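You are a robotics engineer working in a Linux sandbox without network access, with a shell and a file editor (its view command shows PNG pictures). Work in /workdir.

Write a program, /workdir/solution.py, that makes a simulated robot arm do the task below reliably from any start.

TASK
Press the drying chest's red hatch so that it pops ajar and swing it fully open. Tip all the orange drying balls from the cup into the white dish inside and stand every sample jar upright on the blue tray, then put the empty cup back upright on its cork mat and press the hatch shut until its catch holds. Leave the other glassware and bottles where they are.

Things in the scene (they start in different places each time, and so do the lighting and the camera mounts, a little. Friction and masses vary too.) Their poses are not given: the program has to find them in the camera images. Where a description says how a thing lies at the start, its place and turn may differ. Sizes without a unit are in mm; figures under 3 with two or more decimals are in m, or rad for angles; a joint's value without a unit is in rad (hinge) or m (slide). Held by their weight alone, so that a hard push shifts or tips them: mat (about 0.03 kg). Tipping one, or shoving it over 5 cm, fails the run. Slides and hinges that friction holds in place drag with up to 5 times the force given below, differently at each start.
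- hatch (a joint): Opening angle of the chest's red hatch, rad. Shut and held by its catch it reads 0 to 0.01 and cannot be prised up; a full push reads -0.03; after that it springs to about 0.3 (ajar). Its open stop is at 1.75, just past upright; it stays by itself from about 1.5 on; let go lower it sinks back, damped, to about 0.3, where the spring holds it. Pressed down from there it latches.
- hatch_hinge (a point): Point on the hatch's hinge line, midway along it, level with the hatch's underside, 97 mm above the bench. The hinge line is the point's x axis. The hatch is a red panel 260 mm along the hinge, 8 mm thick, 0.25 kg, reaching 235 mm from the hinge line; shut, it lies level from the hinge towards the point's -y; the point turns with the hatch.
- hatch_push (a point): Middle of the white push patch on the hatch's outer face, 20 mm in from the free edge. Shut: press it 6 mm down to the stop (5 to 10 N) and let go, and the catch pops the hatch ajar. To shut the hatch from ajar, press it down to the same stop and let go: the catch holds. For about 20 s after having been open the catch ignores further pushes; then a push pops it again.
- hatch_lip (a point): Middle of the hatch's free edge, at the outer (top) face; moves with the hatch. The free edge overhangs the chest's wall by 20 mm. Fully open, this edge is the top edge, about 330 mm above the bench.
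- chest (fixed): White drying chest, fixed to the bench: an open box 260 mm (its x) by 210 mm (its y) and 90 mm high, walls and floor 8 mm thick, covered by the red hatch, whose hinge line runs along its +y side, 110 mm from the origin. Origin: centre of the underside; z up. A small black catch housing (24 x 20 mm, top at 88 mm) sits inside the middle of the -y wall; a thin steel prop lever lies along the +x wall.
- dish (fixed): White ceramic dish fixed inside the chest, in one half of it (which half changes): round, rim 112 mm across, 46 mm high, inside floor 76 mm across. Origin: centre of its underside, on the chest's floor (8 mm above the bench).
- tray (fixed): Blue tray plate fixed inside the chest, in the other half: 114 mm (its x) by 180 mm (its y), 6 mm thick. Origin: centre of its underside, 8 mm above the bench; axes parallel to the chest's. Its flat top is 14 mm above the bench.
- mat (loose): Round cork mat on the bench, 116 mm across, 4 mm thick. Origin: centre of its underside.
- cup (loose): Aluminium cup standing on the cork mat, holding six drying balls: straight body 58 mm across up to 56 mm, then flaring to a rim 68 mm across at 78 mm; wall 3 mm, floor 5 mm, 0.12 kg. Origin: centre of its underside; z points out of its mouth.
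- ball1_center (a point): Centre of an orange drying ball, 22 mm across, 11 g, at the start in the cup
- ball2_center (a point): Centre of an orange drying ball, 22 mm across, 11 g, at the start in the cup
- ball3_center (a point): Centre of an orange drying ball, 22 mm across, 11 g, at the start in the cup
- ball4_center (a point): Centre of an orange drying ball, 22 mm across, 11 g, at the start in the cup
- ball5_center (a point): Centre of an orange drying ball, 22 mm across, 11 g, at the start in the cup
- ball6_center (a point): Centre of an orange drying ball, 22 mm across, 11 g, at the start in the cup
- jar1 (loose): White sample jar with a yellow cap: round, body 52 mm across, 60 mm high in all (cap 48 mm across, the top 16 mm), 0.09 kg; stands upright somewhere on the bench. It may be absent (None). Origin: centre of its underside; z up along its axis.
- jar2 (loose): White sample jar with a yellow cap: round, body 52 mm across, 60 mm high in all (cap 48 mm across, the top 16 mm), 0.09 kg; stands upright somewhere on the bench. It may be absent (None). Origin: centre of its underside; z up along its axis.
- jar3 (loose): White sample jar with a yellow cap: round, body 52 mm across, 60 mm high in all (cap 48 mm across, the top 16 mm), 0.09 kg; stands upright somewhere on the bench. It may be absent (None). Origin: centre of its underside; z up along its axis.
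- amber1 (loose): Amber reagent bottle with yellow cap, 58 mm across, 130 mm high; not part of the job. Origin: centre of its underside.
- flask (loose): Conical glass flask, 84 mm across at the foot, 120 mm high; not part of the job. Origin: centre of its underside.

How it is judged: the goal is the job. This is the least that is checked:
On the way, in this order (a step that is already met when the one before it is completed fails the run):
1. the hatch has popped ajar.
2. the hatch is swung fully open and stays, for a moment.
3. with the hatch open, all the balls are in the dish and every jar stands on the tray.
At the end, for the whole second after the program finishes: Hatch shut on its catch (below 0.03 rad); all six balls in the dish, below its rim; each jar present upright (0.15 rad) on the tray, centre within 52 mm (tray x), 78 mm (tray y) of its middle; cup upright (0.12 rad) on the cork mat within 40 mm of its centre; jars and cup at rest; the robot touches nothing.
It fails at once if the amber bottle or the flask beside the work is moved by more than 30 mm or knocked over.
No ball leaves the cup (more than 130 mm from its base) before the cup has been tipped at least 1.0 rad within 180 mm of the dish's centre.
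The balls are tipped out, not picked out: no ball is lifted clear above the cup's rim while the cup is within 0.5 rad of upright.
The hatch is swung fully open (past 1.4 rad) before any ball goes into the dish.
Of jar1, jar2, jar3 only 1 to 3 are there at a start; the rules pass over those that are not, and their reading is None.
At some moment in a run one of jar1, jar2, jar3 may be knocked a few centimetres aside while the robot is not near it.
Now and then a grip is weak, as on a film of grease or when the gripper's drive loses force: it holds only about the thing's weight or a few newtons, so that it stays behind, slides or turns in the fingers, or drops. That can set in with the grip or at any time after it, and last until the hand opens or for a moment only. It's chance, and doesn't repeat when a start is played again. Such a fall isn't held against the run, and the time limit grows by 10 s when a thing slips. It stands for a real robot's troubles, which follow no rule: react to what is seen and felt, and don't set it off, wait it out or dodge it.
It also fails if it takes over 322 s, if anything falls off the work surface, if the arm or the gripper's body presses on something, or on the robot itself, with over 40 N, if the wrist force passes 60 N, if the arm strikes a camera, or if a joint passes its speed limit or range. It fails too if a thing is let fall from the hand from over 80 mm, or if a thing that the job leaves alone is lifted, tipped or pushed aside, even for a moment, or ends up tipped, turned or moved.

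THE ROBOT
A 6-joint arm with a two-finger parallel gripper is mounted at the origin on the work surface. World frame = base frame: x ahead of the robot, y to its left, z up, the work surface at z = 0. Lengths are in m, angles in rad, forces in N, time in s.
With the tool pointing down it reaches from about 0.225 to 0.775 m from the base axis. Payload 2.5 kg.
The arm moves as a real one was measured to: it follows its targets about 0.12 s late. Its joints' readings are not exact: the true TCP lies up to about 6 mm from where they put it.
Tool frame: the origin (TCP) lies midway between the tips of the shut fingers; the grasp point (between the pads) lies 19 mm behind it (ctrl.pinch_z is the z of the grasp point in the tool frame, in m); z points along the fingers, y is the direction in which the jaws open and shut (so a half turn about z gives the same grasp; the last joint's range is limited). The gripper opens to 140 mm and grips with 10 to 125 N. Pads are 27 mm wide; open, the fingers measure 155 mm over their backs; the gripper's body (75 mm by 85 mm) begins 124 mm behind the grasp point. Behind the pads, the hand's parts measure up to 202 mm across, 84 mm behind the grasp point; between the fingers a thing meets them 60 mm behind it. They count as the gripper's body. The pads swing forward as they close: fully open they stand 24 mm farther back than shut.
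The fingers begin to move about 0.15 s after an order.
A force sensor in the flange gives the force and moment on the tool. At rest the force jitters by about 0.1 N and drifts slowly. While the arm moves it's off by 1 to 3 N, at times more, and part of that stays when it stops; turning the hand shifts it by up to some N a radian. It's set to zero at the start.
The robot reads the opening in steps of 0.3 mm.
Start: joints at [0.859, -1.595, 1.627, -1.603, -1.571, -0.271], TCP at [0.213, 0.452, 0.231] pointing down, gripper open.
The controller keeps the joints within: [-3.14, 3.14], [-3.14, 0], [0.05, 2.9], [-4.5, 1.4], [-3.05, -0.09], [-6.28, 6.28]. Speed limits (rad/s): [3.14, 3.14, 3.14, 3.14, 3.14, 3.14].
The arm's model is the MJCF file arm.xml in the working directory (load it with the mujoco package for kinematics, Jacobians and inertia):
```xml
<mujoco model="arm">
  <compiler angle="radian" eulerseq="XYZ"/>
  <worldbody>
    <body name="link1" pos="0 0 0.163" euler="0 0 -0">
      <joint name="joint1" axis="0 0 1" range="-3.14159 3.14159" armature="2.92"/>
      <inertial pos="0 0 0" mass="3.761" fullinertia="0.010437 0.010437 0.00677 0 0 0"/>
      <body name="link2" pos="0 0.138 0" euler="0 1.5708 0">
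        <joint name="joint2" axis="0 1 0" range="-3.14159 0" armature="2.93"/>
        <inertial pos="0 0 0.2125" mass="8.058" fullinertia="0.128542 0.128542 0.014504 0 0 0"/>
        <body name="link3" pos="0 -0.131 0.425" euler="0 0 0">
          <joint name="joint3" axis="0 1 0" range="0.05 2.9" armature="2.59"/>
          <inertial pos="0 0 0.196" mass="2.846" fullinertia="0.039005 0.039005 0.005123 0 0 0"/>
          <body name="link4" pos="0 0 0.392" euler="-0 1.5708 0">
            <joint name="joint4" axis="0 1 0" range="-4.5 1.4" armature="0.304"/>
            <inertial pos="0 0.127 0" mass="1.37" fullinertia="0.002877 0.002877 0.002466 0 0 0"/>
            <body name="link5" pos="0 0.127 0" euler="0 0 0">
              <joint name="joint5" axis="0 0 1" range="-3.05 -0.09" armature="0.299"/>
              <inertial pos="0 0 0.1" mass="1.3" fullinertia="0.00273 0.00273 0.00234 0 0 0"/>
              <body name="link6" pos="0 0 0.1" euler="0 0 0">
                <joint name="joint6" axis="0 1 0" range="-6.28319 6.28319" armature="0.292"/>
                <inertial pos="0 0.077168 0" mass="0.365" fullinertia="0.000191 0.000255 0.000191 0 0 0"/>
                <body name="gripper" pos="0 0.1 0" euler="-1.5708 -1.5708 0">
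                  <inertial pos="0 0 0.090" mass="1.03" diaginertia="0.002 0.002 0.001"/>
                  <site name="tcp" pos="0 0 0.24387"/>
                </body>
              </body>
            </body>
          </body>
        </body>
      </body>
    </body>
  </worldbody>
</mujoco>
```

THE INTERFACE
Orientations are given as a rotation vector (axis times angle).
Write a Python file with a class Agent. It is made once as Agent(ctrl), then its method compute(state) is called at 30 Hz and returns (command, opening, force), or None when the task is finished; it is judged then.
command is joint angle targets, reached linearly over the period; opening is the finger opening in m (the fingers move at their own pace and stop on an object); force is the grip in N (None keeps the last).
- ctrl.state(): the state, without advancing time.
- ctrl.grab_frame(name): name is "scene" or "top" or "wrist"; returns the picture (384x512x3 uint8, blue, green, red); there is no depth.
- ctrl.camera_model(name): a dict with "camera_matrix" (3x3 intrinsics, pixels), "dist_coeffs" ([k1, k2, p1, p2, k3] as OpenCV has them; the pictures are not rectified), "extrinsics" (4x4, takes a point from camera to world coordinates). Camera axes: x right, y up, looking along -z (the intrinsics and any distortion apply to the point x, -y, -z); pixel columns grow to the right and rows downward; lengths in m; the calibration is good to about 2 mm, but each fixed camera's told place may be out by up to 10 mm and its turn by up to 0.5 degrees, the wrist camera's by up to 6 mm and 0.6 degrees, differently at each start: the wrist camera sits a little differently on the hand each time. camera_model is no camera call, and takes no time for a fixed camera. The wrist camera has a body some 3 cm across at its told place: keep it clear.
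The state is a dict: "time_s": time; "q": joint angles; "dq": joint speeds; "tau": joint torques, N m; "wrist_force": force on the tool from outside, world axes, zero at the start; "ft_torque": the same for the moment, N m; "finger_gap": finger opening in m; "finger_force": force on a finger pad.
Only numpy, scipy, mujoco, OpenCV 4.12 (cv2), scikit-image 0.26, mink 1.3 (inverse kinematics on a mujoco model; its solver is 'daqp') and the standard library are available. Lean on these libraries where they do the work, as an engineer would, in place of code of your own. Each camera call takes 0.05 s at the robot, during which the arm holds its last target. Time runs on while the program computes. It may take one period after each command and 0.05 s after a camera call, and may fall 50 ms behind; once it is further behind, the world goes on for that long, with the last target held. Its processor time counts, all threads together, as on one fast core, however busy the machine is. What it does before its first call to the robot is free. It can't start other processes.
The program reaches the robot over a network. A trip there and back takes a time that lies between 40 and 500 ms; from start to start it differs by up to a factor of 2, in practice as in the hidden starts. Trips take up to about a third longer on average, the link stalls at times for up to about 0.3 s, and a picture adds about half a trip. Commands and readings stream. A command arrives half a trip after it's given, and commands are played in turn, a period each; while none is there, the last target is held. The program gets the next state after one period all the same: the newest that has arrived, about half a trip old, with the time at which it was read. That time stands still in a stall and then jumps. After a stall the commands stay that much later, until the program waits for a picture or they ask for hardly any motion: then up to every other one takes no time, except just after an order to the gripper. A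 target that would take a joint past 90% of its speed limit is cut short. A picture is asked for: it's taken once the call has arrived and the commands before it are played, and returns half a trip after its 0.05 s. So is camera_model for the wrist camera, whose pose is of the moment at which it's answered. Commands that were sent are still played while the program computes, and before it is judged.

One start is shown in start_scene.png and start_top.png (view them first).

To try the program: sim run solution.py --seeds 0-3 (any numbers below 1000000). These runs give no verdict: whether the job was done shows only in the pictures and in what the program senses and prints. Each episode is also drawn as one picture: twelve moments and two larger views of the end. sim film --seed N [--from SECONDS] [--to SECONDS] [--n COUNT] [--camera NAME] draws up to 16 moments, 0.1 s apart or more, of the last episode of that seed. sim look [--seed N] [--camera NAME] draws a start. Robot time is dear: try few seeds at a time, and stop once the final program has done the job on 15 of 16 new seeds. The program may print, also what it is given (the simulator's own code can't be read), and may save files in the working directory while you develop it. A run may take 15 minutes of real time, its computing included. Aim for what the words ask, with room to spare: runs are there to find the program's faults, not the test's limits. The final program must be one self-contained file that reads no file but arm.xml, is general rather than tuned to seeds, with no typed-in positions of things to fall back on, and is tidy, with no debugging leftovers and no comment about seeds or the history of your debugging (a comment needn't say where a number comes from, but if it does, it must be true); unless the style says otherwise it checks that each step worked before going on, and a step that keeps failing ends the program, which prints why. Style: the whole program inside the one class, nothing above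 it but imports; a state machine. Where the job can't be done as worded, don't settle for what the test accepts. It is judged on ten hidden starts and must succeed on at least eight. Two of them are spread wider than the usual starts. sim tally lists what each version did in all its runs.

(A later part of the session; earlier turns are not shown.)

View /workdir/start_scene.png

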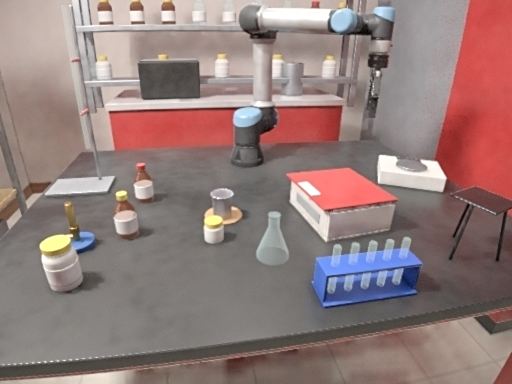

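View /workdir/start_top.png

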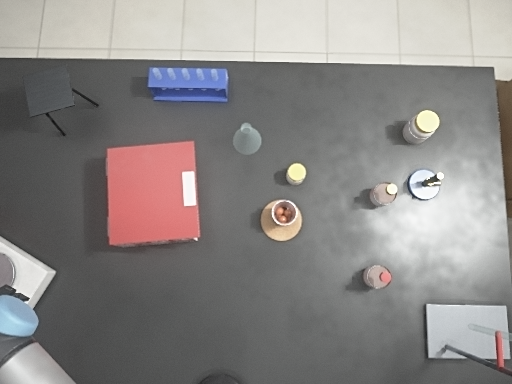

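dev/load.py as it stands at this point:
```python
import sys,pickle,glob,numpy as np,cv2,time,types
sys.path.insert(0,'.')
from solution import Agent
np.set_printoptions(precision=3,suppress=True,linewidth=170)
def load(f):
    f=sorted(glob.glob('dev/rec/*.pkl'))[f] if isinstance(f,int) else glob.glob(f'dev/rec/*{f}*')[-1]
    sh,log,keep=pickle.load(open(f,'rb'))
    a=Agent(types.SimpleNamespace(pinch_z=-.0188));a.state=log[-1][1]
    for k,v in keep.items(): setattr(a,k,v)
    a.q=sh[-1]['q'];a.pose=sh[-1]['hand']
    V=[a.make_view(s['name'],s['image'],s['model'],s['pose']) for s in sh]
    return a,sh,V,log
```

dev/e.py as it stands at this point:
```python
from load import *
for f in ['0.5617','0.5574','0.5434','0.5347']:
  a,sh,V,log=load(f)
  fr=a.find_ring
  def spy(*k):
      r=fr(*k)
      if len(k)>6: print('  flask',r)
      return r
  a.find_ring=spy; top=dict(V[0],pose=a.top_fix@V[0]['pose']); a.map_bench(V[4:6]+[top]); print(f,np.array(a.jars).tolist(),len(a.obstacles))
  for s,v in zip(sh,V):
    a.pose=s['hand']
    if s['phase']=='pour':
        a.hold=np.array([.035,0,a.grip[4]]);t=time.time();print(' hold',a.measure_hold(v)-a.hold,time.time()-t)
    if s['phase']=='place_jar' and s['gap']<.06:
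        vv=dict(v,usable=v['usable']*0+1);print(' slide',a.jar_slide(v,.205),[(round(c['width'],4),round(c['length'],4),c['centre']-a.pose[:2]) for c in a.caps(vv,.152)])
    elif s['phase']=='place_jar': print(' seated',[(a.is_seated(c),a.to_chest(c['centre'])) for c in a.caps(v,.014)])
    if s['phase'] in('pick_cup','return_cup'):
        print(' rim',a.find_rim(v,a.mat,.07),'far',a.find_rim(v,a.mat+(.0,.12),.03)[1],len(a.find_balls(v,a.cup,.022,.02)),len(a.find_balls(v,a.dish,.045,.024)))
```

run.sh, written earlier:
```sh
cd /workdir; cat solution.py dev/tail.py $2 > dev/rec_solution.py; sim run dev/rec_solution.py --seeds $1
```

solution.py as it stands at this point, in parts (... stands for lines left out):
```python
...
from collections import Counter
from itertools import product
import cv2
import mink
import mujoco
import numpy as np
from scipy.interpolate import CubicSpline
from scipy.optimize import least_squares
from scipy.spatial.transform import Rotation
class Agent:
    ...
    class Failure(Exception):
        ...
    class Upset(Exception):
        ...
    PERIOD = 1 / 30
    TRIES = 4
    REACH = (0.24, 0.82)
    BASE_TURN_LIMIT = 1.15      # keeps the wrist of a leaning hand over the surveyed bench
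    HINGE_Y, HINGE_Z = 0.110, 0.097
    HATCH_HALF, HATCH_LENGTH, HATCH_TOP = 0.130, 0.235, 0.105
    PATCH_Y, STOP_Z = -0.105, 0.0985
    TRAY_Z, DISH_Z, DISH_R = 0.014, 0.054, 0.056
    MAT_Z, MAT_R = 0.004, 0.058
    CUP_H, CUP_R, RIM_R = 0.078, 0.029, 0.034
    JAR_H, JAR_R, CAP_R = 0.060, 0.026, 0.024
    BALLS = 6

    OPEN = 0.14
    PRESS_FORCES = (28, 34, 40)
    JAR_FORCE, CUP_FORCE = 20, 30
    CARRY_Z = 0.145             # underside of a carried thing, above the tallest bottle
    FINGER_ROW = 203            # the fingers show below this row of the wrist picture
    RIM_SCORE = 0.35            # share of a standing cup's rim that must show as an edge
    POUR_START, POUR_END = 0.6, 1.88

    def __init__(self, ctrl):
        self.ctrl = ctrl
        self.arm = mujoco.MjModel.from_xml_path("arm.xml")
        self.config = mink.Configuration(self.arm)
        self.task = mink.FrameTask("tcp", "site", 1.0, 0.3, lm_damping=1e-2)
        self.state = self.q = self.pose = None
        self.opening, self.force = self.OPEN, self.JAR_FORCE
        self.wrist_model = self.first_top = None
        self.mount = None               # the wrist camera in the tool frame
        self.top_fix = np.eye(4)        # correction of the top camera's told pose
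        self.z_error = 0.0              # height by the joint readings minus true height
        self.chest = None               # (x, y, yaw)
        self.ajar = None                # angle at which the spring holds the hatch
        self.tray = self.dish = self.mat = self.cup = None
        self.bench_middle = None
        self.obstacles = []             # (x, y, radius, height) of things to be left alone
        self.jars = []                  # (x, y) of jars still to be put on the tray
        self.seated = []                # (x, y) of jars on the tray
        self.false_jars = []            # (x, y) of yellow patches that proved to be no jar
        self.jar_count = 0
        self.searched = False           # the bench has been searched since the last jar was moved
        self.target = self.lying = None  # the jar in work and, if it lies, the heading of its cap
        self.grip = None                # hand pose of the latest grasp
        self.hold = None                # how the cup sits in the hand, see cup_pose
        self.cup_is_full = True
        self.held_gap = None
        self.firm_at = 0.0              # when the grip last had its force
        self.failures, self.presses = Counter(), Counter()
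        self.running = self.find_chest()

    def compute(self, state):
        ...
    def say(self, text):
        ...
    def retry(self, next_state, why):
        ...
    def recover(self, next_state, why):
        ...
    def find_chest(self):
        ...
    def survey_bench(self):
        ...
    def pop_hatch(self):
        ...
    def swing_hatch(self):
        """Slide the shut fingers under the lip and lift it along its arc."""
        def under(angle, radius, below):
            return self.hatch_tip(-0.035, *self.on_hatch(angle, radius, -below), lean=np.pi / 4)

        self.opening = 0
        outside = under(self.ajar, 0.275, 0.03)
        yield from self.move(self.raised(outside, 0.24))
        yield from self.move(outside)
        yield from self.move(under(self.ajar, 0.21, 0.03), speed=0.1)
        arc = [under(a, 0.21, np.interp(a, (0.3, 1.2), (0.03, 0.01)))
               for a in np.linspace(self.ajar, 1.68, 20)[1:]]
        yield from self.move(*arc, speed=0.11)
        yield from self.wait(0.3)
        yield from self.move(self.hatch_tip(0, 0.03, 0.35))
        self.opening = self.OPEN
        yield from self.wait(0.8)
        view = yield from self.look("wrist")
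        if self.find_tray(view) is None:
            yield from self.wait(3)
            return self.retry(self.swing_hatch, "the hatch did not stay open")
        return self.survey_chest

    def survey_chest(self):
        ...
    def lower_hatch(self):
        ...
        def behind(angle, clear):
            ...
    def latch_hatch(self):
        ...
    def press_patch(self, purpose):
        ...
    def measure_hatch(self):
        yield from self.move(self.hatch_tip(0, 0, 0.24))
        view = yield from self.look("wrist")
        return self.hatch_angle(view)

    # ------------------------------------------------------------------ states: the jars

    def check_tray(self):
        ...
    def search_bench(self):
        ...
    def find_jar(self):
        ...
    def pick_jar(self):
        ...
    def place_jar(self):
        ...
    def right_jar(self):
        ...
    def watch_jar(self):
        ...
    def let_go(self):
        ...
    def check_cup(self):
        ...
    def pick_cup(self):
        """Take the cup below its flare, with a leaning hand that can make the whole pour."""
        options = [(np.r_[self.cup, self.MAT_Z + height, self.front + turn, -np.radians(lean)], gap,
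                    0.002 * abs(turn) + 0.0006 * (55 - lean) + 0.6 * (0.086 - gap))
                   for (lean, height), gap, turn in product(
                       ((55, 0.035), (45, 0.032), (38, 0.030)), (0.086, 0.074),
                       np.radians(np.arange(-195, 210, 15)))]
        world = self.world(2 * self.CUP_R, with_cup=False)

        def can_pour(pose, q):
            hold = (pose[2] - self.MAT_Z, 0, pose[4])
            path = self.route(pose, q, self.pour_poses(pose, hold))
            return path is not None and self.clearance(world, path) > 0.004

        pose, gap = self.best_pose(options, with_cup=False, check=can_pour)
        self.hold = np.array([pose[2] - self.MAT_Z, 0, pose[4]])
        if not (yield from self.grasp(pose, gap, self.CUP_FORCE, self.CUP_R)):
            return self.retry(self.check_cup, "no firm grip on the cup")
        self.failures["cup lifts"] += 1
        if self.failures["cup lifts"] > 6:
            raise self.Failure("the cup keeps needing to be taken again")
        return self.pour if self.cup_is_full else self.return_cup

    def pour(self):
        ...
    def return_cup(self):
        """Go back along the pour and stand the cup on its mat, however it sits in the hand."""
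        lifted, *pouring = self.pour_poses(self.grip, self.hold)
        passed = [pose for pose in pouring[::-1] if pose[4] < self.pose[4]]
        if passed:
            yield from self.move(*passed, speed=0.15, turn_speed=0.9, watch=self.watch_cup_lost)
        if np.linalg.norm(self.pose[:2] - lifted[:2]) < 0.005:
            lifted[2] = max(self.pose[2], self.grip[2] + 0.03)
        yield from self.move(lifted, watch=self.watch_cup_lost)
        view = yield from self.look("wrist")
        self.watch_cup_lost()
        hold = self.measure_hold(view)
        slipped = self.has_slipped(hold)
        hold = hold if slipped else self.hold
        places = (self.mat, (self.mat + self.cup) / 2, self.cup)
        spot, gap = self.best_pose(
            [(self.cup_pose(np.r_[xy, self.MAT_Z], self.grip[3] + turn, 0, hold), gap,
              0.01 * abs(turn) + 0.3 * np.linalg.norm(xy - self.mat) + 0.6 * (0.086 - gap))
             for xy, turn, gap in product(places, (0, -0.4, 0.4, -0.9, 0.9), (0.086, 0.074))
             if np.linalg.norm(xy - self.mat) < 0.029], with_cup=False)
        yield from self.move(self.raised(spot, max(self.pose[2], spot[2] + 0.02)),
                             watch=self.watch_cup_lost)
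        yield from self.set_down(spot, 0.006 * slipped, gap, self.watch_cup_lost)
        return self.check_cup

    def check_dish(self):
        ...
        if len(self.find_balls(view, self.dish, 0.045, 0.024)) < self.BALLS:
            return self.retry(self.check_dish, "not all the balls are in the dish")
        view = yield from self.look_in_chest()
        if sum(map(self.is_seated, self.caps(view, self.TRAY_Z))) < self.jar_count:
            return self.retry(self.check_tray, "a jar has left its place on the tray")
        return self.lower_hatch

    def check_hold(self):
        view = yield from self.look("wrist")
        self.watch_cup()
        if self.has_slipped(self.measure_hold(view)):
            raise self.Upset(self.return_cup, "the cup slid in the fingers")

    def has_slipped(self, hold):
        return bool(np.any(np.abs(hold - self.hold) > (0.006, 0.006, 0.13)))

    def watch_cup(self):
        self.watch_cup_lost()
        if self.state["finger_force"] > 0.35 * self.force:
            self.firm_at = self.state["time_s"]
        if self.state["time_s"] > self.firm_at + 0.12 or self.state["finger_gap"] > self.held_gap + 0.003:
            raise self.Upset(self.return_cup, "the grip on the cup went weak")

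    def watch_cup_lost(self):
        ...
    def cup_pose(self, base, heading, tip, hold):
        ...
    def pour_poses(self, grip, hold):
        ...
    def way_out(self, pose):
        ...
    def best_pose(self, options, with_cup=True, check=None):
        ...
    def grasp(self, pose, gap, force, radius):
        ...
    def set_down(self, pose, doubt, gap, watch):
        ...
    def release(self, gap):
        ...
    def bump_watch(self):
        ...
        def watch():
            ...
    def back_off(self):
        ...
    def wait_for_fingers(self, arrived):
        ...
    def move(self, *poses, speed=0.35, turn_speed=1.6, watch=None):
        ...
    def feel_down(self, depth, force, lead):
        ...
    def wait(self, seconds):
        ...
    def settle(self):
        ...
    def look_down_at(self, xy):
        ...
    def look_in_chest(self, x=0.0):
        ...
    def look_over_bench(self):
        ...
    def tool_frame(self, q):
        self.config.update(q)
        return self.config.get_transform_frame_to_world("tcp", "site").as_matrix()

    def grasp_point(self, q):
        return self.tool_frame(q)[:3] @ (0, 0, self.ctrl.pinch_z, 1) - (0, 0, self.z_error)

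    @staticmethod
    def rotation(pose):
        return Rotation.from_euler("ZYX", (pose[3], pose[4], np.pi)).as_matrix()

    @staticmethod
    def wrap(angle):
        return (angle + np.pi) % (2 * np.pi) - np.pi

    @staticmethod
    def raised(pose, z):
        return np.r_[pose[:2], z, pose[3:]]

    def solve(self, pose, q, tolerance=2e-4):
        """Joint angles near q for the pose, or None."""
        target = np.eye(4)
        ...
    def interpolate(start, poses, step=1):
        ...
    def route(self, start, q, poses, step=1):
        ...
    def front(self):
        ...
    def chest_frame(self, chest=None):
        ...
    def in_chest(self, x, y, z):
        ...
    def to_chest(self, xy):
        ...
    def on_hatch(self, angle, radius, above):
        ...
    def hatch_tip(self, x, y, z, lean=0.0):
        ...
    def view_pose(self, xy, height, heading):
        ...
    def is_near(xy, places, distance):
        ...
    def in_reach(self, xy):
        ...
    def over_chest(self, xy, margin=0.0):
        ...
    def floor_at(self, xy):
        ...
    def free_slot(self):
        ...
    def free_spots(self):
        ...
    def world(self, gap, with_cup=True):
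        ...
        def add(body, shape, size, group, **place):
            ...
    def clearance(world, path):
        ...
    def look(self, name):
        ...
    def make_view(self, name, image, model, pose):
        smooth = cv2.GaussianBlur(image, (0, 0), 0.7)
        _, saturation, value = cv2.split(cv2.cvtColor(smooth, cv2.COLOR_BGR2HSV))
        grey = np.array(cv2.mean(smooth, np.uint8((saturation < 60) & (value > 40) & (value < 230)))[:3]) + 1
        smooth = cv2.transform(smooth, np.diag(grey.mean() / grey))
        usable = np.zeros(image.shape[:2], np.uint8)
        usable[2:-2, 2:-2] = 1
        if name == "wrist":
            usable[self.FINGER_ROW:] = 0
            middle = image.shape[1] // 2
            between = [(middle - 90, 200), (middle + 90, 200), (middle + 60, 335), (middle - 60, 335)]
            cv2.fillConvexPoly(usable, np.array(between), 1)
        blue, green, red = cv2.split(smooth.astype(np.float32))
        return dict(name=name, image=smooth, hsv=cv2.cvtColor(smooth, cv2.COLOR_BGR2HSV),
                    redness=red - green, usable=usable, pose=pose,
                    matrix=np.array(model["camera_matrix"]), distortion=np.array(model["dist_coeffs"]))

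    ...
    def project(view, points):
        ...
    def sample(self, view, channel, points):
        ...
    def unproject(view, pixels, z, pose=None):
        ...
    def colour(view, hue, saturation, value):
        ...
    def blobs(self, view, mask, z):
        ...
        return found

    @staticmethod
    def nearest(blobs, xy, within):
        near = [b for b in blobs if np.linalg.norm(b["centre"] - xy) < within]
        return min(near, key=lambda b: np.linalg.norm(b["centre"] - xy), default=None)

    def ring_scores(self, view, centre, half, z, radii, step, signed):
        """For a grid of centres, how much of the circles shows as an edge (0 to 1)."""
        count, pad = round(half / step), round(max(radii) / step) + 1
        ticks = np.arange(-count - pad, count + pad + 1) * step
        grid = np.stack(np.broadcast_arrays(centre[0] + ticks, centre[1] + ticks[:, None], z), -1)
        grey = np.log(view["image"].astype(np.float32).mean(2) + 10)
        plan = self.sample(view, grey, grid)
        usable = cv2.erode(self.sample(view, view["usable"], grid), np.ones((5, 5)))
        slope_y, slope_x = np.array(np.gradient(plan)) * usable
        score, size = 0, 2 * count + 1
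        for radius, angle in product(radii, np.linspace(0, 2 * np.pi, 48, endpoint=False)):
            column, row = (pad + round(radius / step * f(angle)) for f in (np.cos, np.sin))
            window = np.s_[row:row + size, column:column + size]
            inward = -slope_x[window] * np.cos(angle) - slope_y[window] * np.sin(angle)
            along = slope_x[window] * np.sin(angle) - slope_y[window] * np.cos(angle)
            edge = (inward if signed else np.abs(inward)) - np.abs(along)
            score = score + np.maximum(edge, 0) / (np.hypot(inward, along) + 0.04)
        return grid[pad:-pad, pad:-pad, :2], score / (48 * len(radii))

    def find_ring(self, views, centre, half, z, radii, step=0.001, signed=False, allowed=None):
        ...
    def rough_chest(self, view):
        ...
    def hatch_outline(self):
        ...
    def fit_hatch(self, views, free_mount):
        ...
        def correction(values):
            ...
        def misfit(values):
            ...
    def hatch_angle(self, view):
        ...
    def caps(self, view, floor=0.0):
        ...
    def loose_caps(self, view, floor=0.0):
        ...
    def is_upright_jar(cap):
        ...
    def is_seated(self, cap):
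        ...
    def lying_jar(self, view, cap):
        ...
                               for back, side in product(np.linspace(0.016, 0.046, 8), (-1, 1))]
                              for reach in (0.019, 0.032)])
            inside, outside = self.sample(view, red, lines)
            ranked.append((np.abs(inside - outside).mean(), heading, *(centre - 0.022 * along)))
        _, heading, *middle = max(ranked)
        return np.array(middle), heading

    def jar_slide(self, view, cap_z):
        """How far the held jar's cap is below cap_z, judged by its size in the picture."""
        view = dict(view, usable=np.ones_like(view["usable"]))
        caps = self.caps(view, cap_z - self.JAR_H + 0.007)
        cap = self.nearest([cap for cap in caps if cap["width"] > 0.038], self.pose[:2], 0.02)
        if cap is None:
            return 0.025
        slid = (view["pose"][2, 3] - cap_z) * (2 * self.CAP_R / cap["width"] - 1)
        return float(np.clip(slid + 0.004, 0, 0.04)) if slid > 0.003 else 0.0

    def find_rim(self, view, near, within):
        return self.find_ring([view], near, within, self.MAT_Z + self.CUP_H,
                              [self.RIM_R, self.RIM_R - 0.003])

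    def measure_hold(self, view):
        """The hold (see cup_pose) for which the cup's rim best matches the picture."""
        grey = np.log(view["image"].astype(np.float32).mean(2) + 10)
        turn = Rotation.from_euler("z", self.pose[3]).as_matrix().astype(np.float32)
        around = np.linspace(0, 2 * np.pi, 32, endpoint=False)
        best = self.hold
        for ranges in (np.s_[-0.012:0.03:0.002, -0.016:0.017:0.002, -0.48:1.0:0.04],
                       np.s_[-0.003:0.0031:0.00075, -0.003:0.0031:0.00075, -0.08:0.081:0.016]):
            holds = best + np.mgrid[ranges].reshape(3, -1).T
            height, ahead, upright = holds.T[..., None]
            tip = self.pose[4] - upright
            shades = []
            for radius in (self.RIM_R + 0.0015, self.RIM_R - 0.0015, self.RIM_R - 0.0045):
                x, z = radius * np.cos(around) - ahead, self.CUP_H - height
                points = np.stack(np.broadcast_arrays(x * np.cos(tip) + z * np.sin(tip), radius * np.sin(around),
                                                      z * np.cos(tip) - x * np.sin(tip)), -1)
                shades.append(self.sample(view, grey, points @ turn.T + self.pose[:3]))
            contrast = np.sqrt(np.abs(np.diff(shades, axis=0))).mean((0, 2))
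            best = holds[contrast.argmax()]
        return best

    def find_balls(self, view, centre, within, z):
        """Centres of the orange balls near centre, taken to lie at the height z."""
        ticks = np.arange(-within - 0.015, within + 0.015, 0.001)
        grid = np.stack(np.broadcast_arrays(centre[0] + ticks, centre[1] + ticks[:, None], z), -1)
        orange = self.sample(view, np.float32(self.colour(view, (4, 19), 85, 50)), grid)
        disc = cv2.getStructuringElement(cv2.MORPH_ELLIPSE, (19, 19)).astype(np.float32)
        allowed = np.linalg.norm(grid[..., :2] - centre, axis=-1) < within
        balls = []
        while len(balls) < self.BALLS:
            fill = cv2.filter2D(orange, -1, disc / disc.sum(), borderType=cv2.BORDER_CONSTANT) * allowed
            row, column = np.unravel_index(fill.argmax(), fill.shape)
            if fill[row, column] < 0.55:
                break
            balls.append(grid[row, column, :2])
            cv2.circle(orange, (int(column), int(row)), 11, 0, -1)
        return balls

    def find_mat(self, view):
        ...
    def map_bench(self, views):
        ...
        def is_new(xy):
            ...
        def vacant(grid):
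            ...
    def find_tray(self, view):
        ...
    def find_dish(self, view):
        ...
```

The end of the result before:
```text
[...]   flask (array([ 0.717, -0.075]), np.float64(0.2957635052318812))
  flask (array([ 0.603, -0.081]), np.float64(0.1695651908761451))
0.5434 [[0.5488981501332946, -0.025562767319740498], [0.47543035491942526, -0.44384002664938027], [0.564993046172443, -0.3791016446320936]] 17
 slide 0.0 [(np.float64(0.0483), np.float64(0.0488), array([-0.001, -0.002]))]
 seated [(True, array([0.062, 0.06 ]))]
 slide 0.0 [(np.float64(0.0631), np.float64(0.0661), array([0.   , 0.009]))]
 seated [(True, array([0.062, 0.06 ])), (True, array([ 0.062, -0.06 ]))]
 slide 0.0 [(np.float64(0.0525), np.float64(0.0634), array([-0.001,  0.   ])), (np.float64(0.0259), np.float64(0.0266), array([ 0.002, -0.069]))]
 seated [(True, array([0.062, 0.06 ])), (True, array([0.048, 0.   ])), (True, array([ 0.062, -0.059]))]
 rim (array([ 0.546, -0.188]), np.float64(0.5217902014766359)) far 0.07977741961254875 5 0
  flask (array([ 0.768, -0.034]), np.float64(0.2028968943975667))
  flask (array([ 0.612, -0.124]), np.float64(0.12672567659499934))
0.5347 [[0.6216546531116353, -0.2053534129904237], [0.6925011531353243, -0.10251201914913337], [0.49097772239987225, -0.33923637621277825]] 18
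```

```bash
cd /workdir; python - <<'E'
s=open('solution.py').read()
def between(a,b,new):
    global s
    i=s.index(a); j=s.index(b,i); s=s[:i]+new+s[j:]
between("    def jar_slide","    def find_rim",'''    def jar_slide(self, view, cap_z):
        """How far the top of the held jar's cap is below cap_z."""
        _, green, _ = channels = cv2.split(view["image"].astype(np.float32))
        yellow = (green - channels[0]) / (green + 10)
        slide, x, y = np.mgrid[-0.004:0.04:0.002, -0.004:0.005:0.002, -0.004:0.005:0.002].reshape(3, -1, 1)
        around = np.linspace(0, 2 * np.pi, 32, endpoint=False)
        inside, outside = (self.sample(view, yellow, np.stack(np.broadcast_arrays(
            self.pose[0] + x + radius * np.cos(around), self.pose[1] + y + radius * np.sin(around),
            cap_z - slide), -1)) for radius in (self.CAP_R - 0.001, self.CAP_R + 0.001))
        return max(slide[(inside - outside).mean(1).argmax(), 0], 0.0)

''')
s=s.replace('''        _, green, _ = channels = cv2.split(view["image"].astype(np.float32))
        yellow = (green - channels[0])''','''        blue, green, _ = cv2.split(view["image"].astype(np.float32))
        yellow = (green - blue)''')
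open('solution.py','w').write(s)
E
cat > dev/e.py <<'E'
from load import *
from scipy.spatial.transform import Rotation
out=[]
for f in ['0.5617','0.5574','0.5434']:
  a,sh,V,log=load(f)
  for s,v in zip(sh,V):
    a.pose=s['hand']
    if s['phase']=='pour':
        a.hold=np.array([.035,0,a.grip[4]]);h=a.measure_hold(v);print(h-a.hold)
        im=cv2.resize(v['image'],None,fx=2.5,fy=2.5,interpolation=cv2.INTER_CUBIC)
        for hh,c in((h,(0,255,0)),(a.hold,(255,0,255))):
            R=Rotation.from_euler('ZY',(a.pose[3],a.pose[4]-hh[2]));t=np.linspace(0,6.28,30)
            for p in a.project(v,a.pose[:3]+R.apply(np.c_[.034*np.cos(t)-hh[1],.034*np.sin(t),t*0+.078-hh[0]])): cv2.circle(im,tuple(((p+.5)*2.5).astype(int)),1,c,-1)
        out.append(im[330:790,410:870])
    if s['phase']=='place_jar' and s['gap']<.06: print(' slide',a.jar_slide(v,.205))
cv2.imwrite('dev/v.png',np.vstack([np.hstack(out[i:i+4]) for i in range(0,len(out),4)]))
E
python dev/e.py
```

View /workdir/dev/v.png

```text
 slide 0.0
[ 0.001 -0.003  0.   ]
[ 0.004 -0.002  0.816]
[ 0.006 -0.002  0.   ]
[ 0.002 -0.004 -0.008]
 slide 0.0
[-0.002 -0.001 -0.024]
[-0.004 -0.012  1.008]
[ 0.005 -0.002 -0.016]
[-0.004  0.    -0.056]
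 slide 0.0
 slide 0.0
 slide 0.0
```

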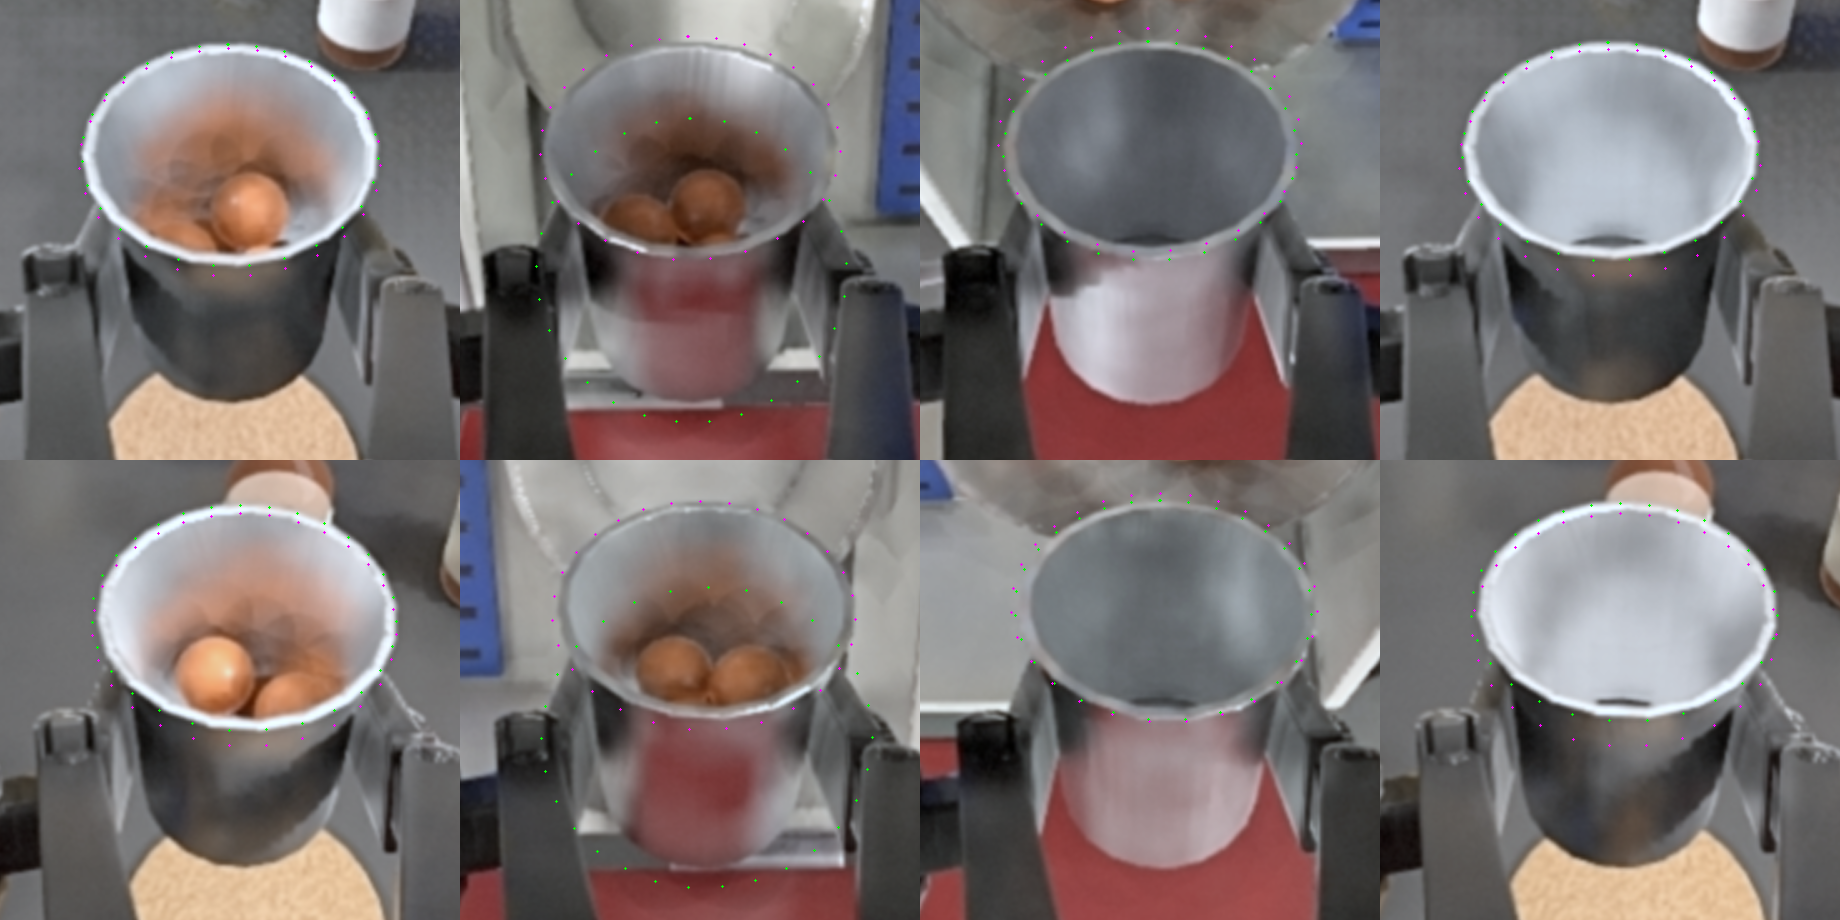

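```bash
cd /workdir; python - <<'E'
s=open('solution.py').read()
def between(a,b,new):
    global s
    i=s.index(a); j=s.index(b,i); s=s[:i]+new+s[j:]
def rep(a,b):
    global s
    assert a in s,a
    s=s.replace(a,b)
between("    def measure_hold","    def find_balls",'''    def measure_hold(self, view):
        """The hold (see cup_pose) for which the cup's rim best follows the picture's edges."""
        slopes = np.dstack(np.gradient(view["shade"])[::-1])
        turn = Rotation.from_euler("z", self.pose[3]).as_matrix()
        around = np.linspace(0, 2 * np.pi, 28, endpoint=False)
        best = self.hold
        for ranges in (np.s_[-0.010:0.03:0.002, -0.016:0.017:0.002, -0.48:0.9:0.04],
                       np.s_[-0.003:0.0031:0.00075, -0.003:0.0031:0.00075, -0.08:0.081:0.016]):
            holds = best + np.mgrid[ranges].reshape(3, -1).T
            height, ahead, upright = holds.T[..., None]
            sin, cos = np.sin(self.pose[4] - upright), np.cos(self.pose[4] - upright)
            score = -0.08 * np.abs(upright[:, 0] - self.hold[2])
            for radius in (self.RIM_R, self.RIM_R - 0.003):
                x, y, z = radius * np.cos(around) - ahead, radius * np.sin(around), self.CUP_H - height
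                rim = np.stack(np.broadcast_arrays(x * cos + z * sin, y, z * cos - x * sin), -1)
                pixels = self.project(view, rim @ turn.T + self.pose[:3]).astype(np.float32)
                tangent = np.roll(pixels, 1, 1) - np.roll(pixels, -1, 1)
                tx, ty = np.moveaxis(tangent / np.linalg.norm(tangent, axis=2, keepdims=True), 2, 0)
                gx, gy = np.moveaxis(cv2.remap(slopes, pixels, None, cv2.INTER_LINEAR), 2, 0)
                score += self.edginess(np.abs(gx * ty - gy * tx), gx * tx + gy * ty).mean(1)
            best = holds[score.argmax()]
        return best

''')
rep('''            edge = (inward if signed else np.abs(inward)) - np.abs(along)
            score = score + np.maximum(edge, 0) / (np.hypot(inward, along) + 0.04)
''','''            score = score + self.edginess(inward if signed else np.abs(inward), along)
''')
rep('''    def ring_scores(''','''    @staticmethod
    def edginess(across, along):
        """From 0 to 1: how clearly the shade rises across an outline rather than along it."""
        return np.maximum(across - 2 * np.abs(along), 0) / (np.hypot(across, along) + 0.03)

    def ring_scores(''')
rep('''        grey = np.log(view["image"].astype(np.float32).mean(2) + 10)
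        plan = self.sample(view, grey, grid)''','''        plan = self.sample(view, view["shade"], grid)''')
rep("redness=red - green, usable=usable, pose=pose,","redness=red - green, shade=np.log((blue + green + red) / 3 + 10),\n                    usable=usable, pose=pose,")
rep('''        self.failures["cup lifts"] += 1
        if self.failures["cup lifts"] > 6:
            raise self.Failure("the cup keeps needing to be taken again")
''','''        self.cup_lifts += 1
        if self.cup_lifts > 6:
            raise self.Failure("the cup keeps having to be taken again")
        self.hold_as_seen = self.measure_hold((yield from self.look("wrist")))
''')
rep('''        self.cup_is_full = True
''','''        self.hold_as_seen = None        # the same as the camera saw it before the lift
        self.cup_is_full, self.cup_lifts = True, 0
''')
between("    def check_hold","    def watch_cup(",'''    def measure_slip(self):
        """How the cup's hold has changed since the grasp; zeros if too little to tell."""
        view = yield from self.look("wrist")
        slip = self.measure_hold(view) - self.hold_as_seen
        self.watch_cup_lost()
        return slip * np.any(np.abs(slip) > (0.007, 0.007, 0.13))

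    def check_hold(self):
        if (yield from self.measure_slip()).any():
            raise self.Upset(self.return_cup, "the cup slid in the fingers")

''')
rep('''        view = yield from self.look("wrist")
        self.watch_cup_lost()
        hold = self.measure_hold(view)
        slipped = self.has_slipped(hold)
        hold = hold if slipped else self.hold
''','''        slip = yield from self.measure_slip()
''')
rep("self.grip[3] + turn, 0, hold), gap","self.grip[3] + turn, 0, self.hold + slip), gap")
rep("0.006 * slipped","0.006 if slip.any() else 0.002")
open('solution.py','w').write(s)
E
python dev/e.py; cat > dev/e2.py <<'E'
from load import *
for f in ['0.5617','0.5574','0.5434','0.5347']:
  a,sh,V,log=load(f)
  fr=a.find_ring
  def spy(*k):
      r=fr(*k)
      if len(k)>6: print('  flask',r)
      return r
  a.find_ring=spy; top=dict(V[0],pose=a.top_fix@V[0]['pose']); a.map_bench(V[4:6]+[top])
  for s,v in zip(sh,V):
    if s['phase']=='pick_cup': print(' rim',a.find_rim(v,a.mat,.07),'far',a.find_rim(v,a.mat+(.0,.12),.03)[1])
E
python dev/e2.py
```

```text
 slide 0.0
[ 0.002 -0.003  0.   ]
[ 0.002 -0.001 -0.008]
[ 0.005 -0.001 -0.016]
[ 0.002 -0.004 -0.008]
 slide 0.0
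[-0.005  0.002 -0.04 ]
[-0.001  0.001 -0.04 ]
[ 0.003  0.    -0.056]
[-0.002 -0.002 -0.056]
 slide 0.0
 slide 0.0
 slide 0.0
  flask (array([ 0.706, -0.06 ]), np.float64(0.24946103267477351))
  flask (array([ 0.646, -0.504]), np.float64(0.07478690796894585))
 rim (array([ 0.54 , -0.119]), np.float64(0.5471173060982543)) far 0.03997548662430508
  flask (array([ 0.739, -0.134]), np.float64(0.3610238417760313))
  flask (array([ 0.547, -0.488]), np.float64(0.08160828843263394))
 rim (array([ 0.497, -0.19 ]), np.float64(0.5651024627207399)) far 0.03492752104540047
  flask (array([ 0.717, -0.075]), np.float64(0.269618375929554))
  flask (array([ 0.606, -0.078]), np.float64(0.12415416171635515))
 rim (array([ 0.546, -0.188]), np.float64(0.4748755933866921)) far 0.05928697118387292
  flask (array([ 0.768, -0.034]), np.float64(0.18798318233676298))
  flask (array([0.645, 0.005]), np.float64(0.09334977474030859))
```

```bash
cd /workdir; sed -i 's/(0.007, 0.007, 0.13)/(0.010, 0.007, 0.13)/; s/0.006 if slip.any() else 0.002/0.008 if slip.any() else 0.004/; s/RIM_SCORE = 0.35/RIM_SCORE = 0.25/' solution.py; time bash dev/run.sh 0,1,3,4
```

```text
seed 0: stopped at 64.27 s: the force at the wrist passed 60 N (64.27 s, 0.68 s of it while the program computed)
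  peaks (forces smoothed over 0.04 s; joint_speed as a share of its limit): {'wrist_N': 65.21, 'joint_speed': 0.54}
  printed:
       fit [ 0.5619  0.1777 -0.1487] [-3.   4.3 -3.1] [ 0.1  -0.33 -0.52] 1.0
       angle 0.29 z_err 0.003
       pose [ 7.150e-01 -1.000e-03  3.200e-02 -1.719e+00  0.000e+00] 0.08 room 0.025
       pose [ 0.505 -0.25   0.032 -1.719  0.   ] 0.08 room 0.025
seed 1: stopped at 51.46 s: the force at the wrist passed 60 N (51.46 s, 0.67 s of it while the program computed)
  peaks (forces smoothed over 0.04 s; joint_speed as a share of its limit): {'wrist_N': 66.54, 'joint_speed': 0.53}
  printed:
       fit [0.5559 0.215  0.13  ] [ 3.2  3.  -2.7] [ 0.15 -0.07 -0.46] 1.0
       angle 0.29 z_err 0.0032
       pose [ 0.685 -0.054  0.032 -1.179  0.   ] 0.08 room 0.025
       pose [ 0.579  0.247  0.046 -1.703  0.   ] 0.08 room 0.025
seed 3: ran (142.21 s, 1.4 s of it while the program computed)
  peaks (forces smoothed over 0.04 s; joint_speed as a share of its limit): {'wrist_N': 37.21, 'joint_speed': 0.54}
  printed:
       fit [0.5347 0.176  0.0215] [-0.7  1.1 -4.6] [ 0.13 -0.16 -0.21] 1.0
       angle 0.29 z_err 0.0029
       pose [ 0.669 -0.033  0.032 -2.596  0.   ] 0.08 room 0.025
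       pose [ 0.621 -0.208  0.032 -1.549  0.   ] 0.08 room 0.025
       pose [ 0.492 -0.339  0.032 -1.026  0.   ] 0.08 room 0.025
       slide 0.002
       rim [0.005 0.012] 0.58
       balls 6
       pose [ 0.573 -0.065  0.039 -0.24  -0.96 ] 0.086 room 0.025
       hold [ 0.003 -0.007  0.016]
      94.7 s  pour
       hold [ 0.003 -0.006  0.   ]
       hold [ 0.003 -0.005  0.016]
     105.7 s  return_cup
       hold [ 0.001 -0.004 -0.016]
       pose [ 0.568 -0.077  0.039 -0.24  -0.96 ] 0.086 room 0.025
       rim [0.001 0.   ] 0.56
       balls 0
     120.2 s  check_dish
       balls 6
     123.5 s  lower_hatch
       angle 0.0 z_err 0.0029
     140.8 s  done
seed 4: ran (140.25 s, 1.57 s of it while the program computed)
  peaks (forces smoothed over 0.04 s; joint_speed as a share of its limit): {'wrist_N': 33.29, 'joint_speed': 0.54}
  printed:
       fit [ 0.5774  0.1908 -0.1275] [-1.  -1.8  1.6] [ 0.16 -0.06 -0.51] 1.0
       angle 0.29 z_err 0.0031
       pose [ 0.581 -0.024  0.032 -1.698  0.   ] 0.08 room 0.025
       pose [ 0.604 -0.225  0.032 -1.698  0.   ] 0.08 room 0.025
       pose [ 0.483 -0.372  0.032 -1.698  0.   ] 0.08 room 0.025
       rim [ 0.012 -0.003] 0.55
       balls 6
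       pose [ 0.466 -0.232  0.039 -1.437 -0.96 ] 0.086 room 0.025
       hold [ 0.002 -0.004 -0.008]
      92.0 s  pour
       hold [ 0.002 -0.005  0.008]
       hold [ 0.004 -0.004  0.   ]
     103.5 s  return_cup
       hold [ 0.001 -0.004 -0.016]
       pose [ 0.454 -0.229  0.039 -1.437 -0.96 ] 0.086 room 0.025
       rim [-0.001 -0.001] 0.51
       balls 0
     117.6 s  check_dish
       balls 6
     121.3 s  lower_hatch
       angle 0.0 z_err 0.0031
     138.8 s  done
seed 0 drawn, picture: /workdir/pics/film_12_0.png
seed 1 drawn, picture: /workdir/pics/film_12_1.png
seed 3 drawn, picture: /workdir/pics/film_12_3.png
seed 4 drawn, picture: /workdir/pics/film_12_4.png
4 run

real	5m41.668s
user	0m0.068s
sys	0m0.022s
```

```bash
cd /workdir; ls dev/rec; sim film --seed 0 --from 59 --to 64.3 --n 8 --camera wrist; sim film --seed 1 --from 43 --to 51.5 --n 12 --camera wrist
```

```text
1799220441_0.5620.pkl
1799220750_0.5620.pkl
1799220886_0.5347.pkl
1799221026_0.5434.pkl
1799221392_0.5574.pkl
1799221393_0.5617.pkl
1799222001_0.5347.pkl
1799222011_0.5774.pkl
picture: /workdir/pics/part_2_0.png
picture: /workdir/pics/part_3_1.png
```

View /workdir/pics/part_2_0.png

View /workdir/pics/part_3_1.png

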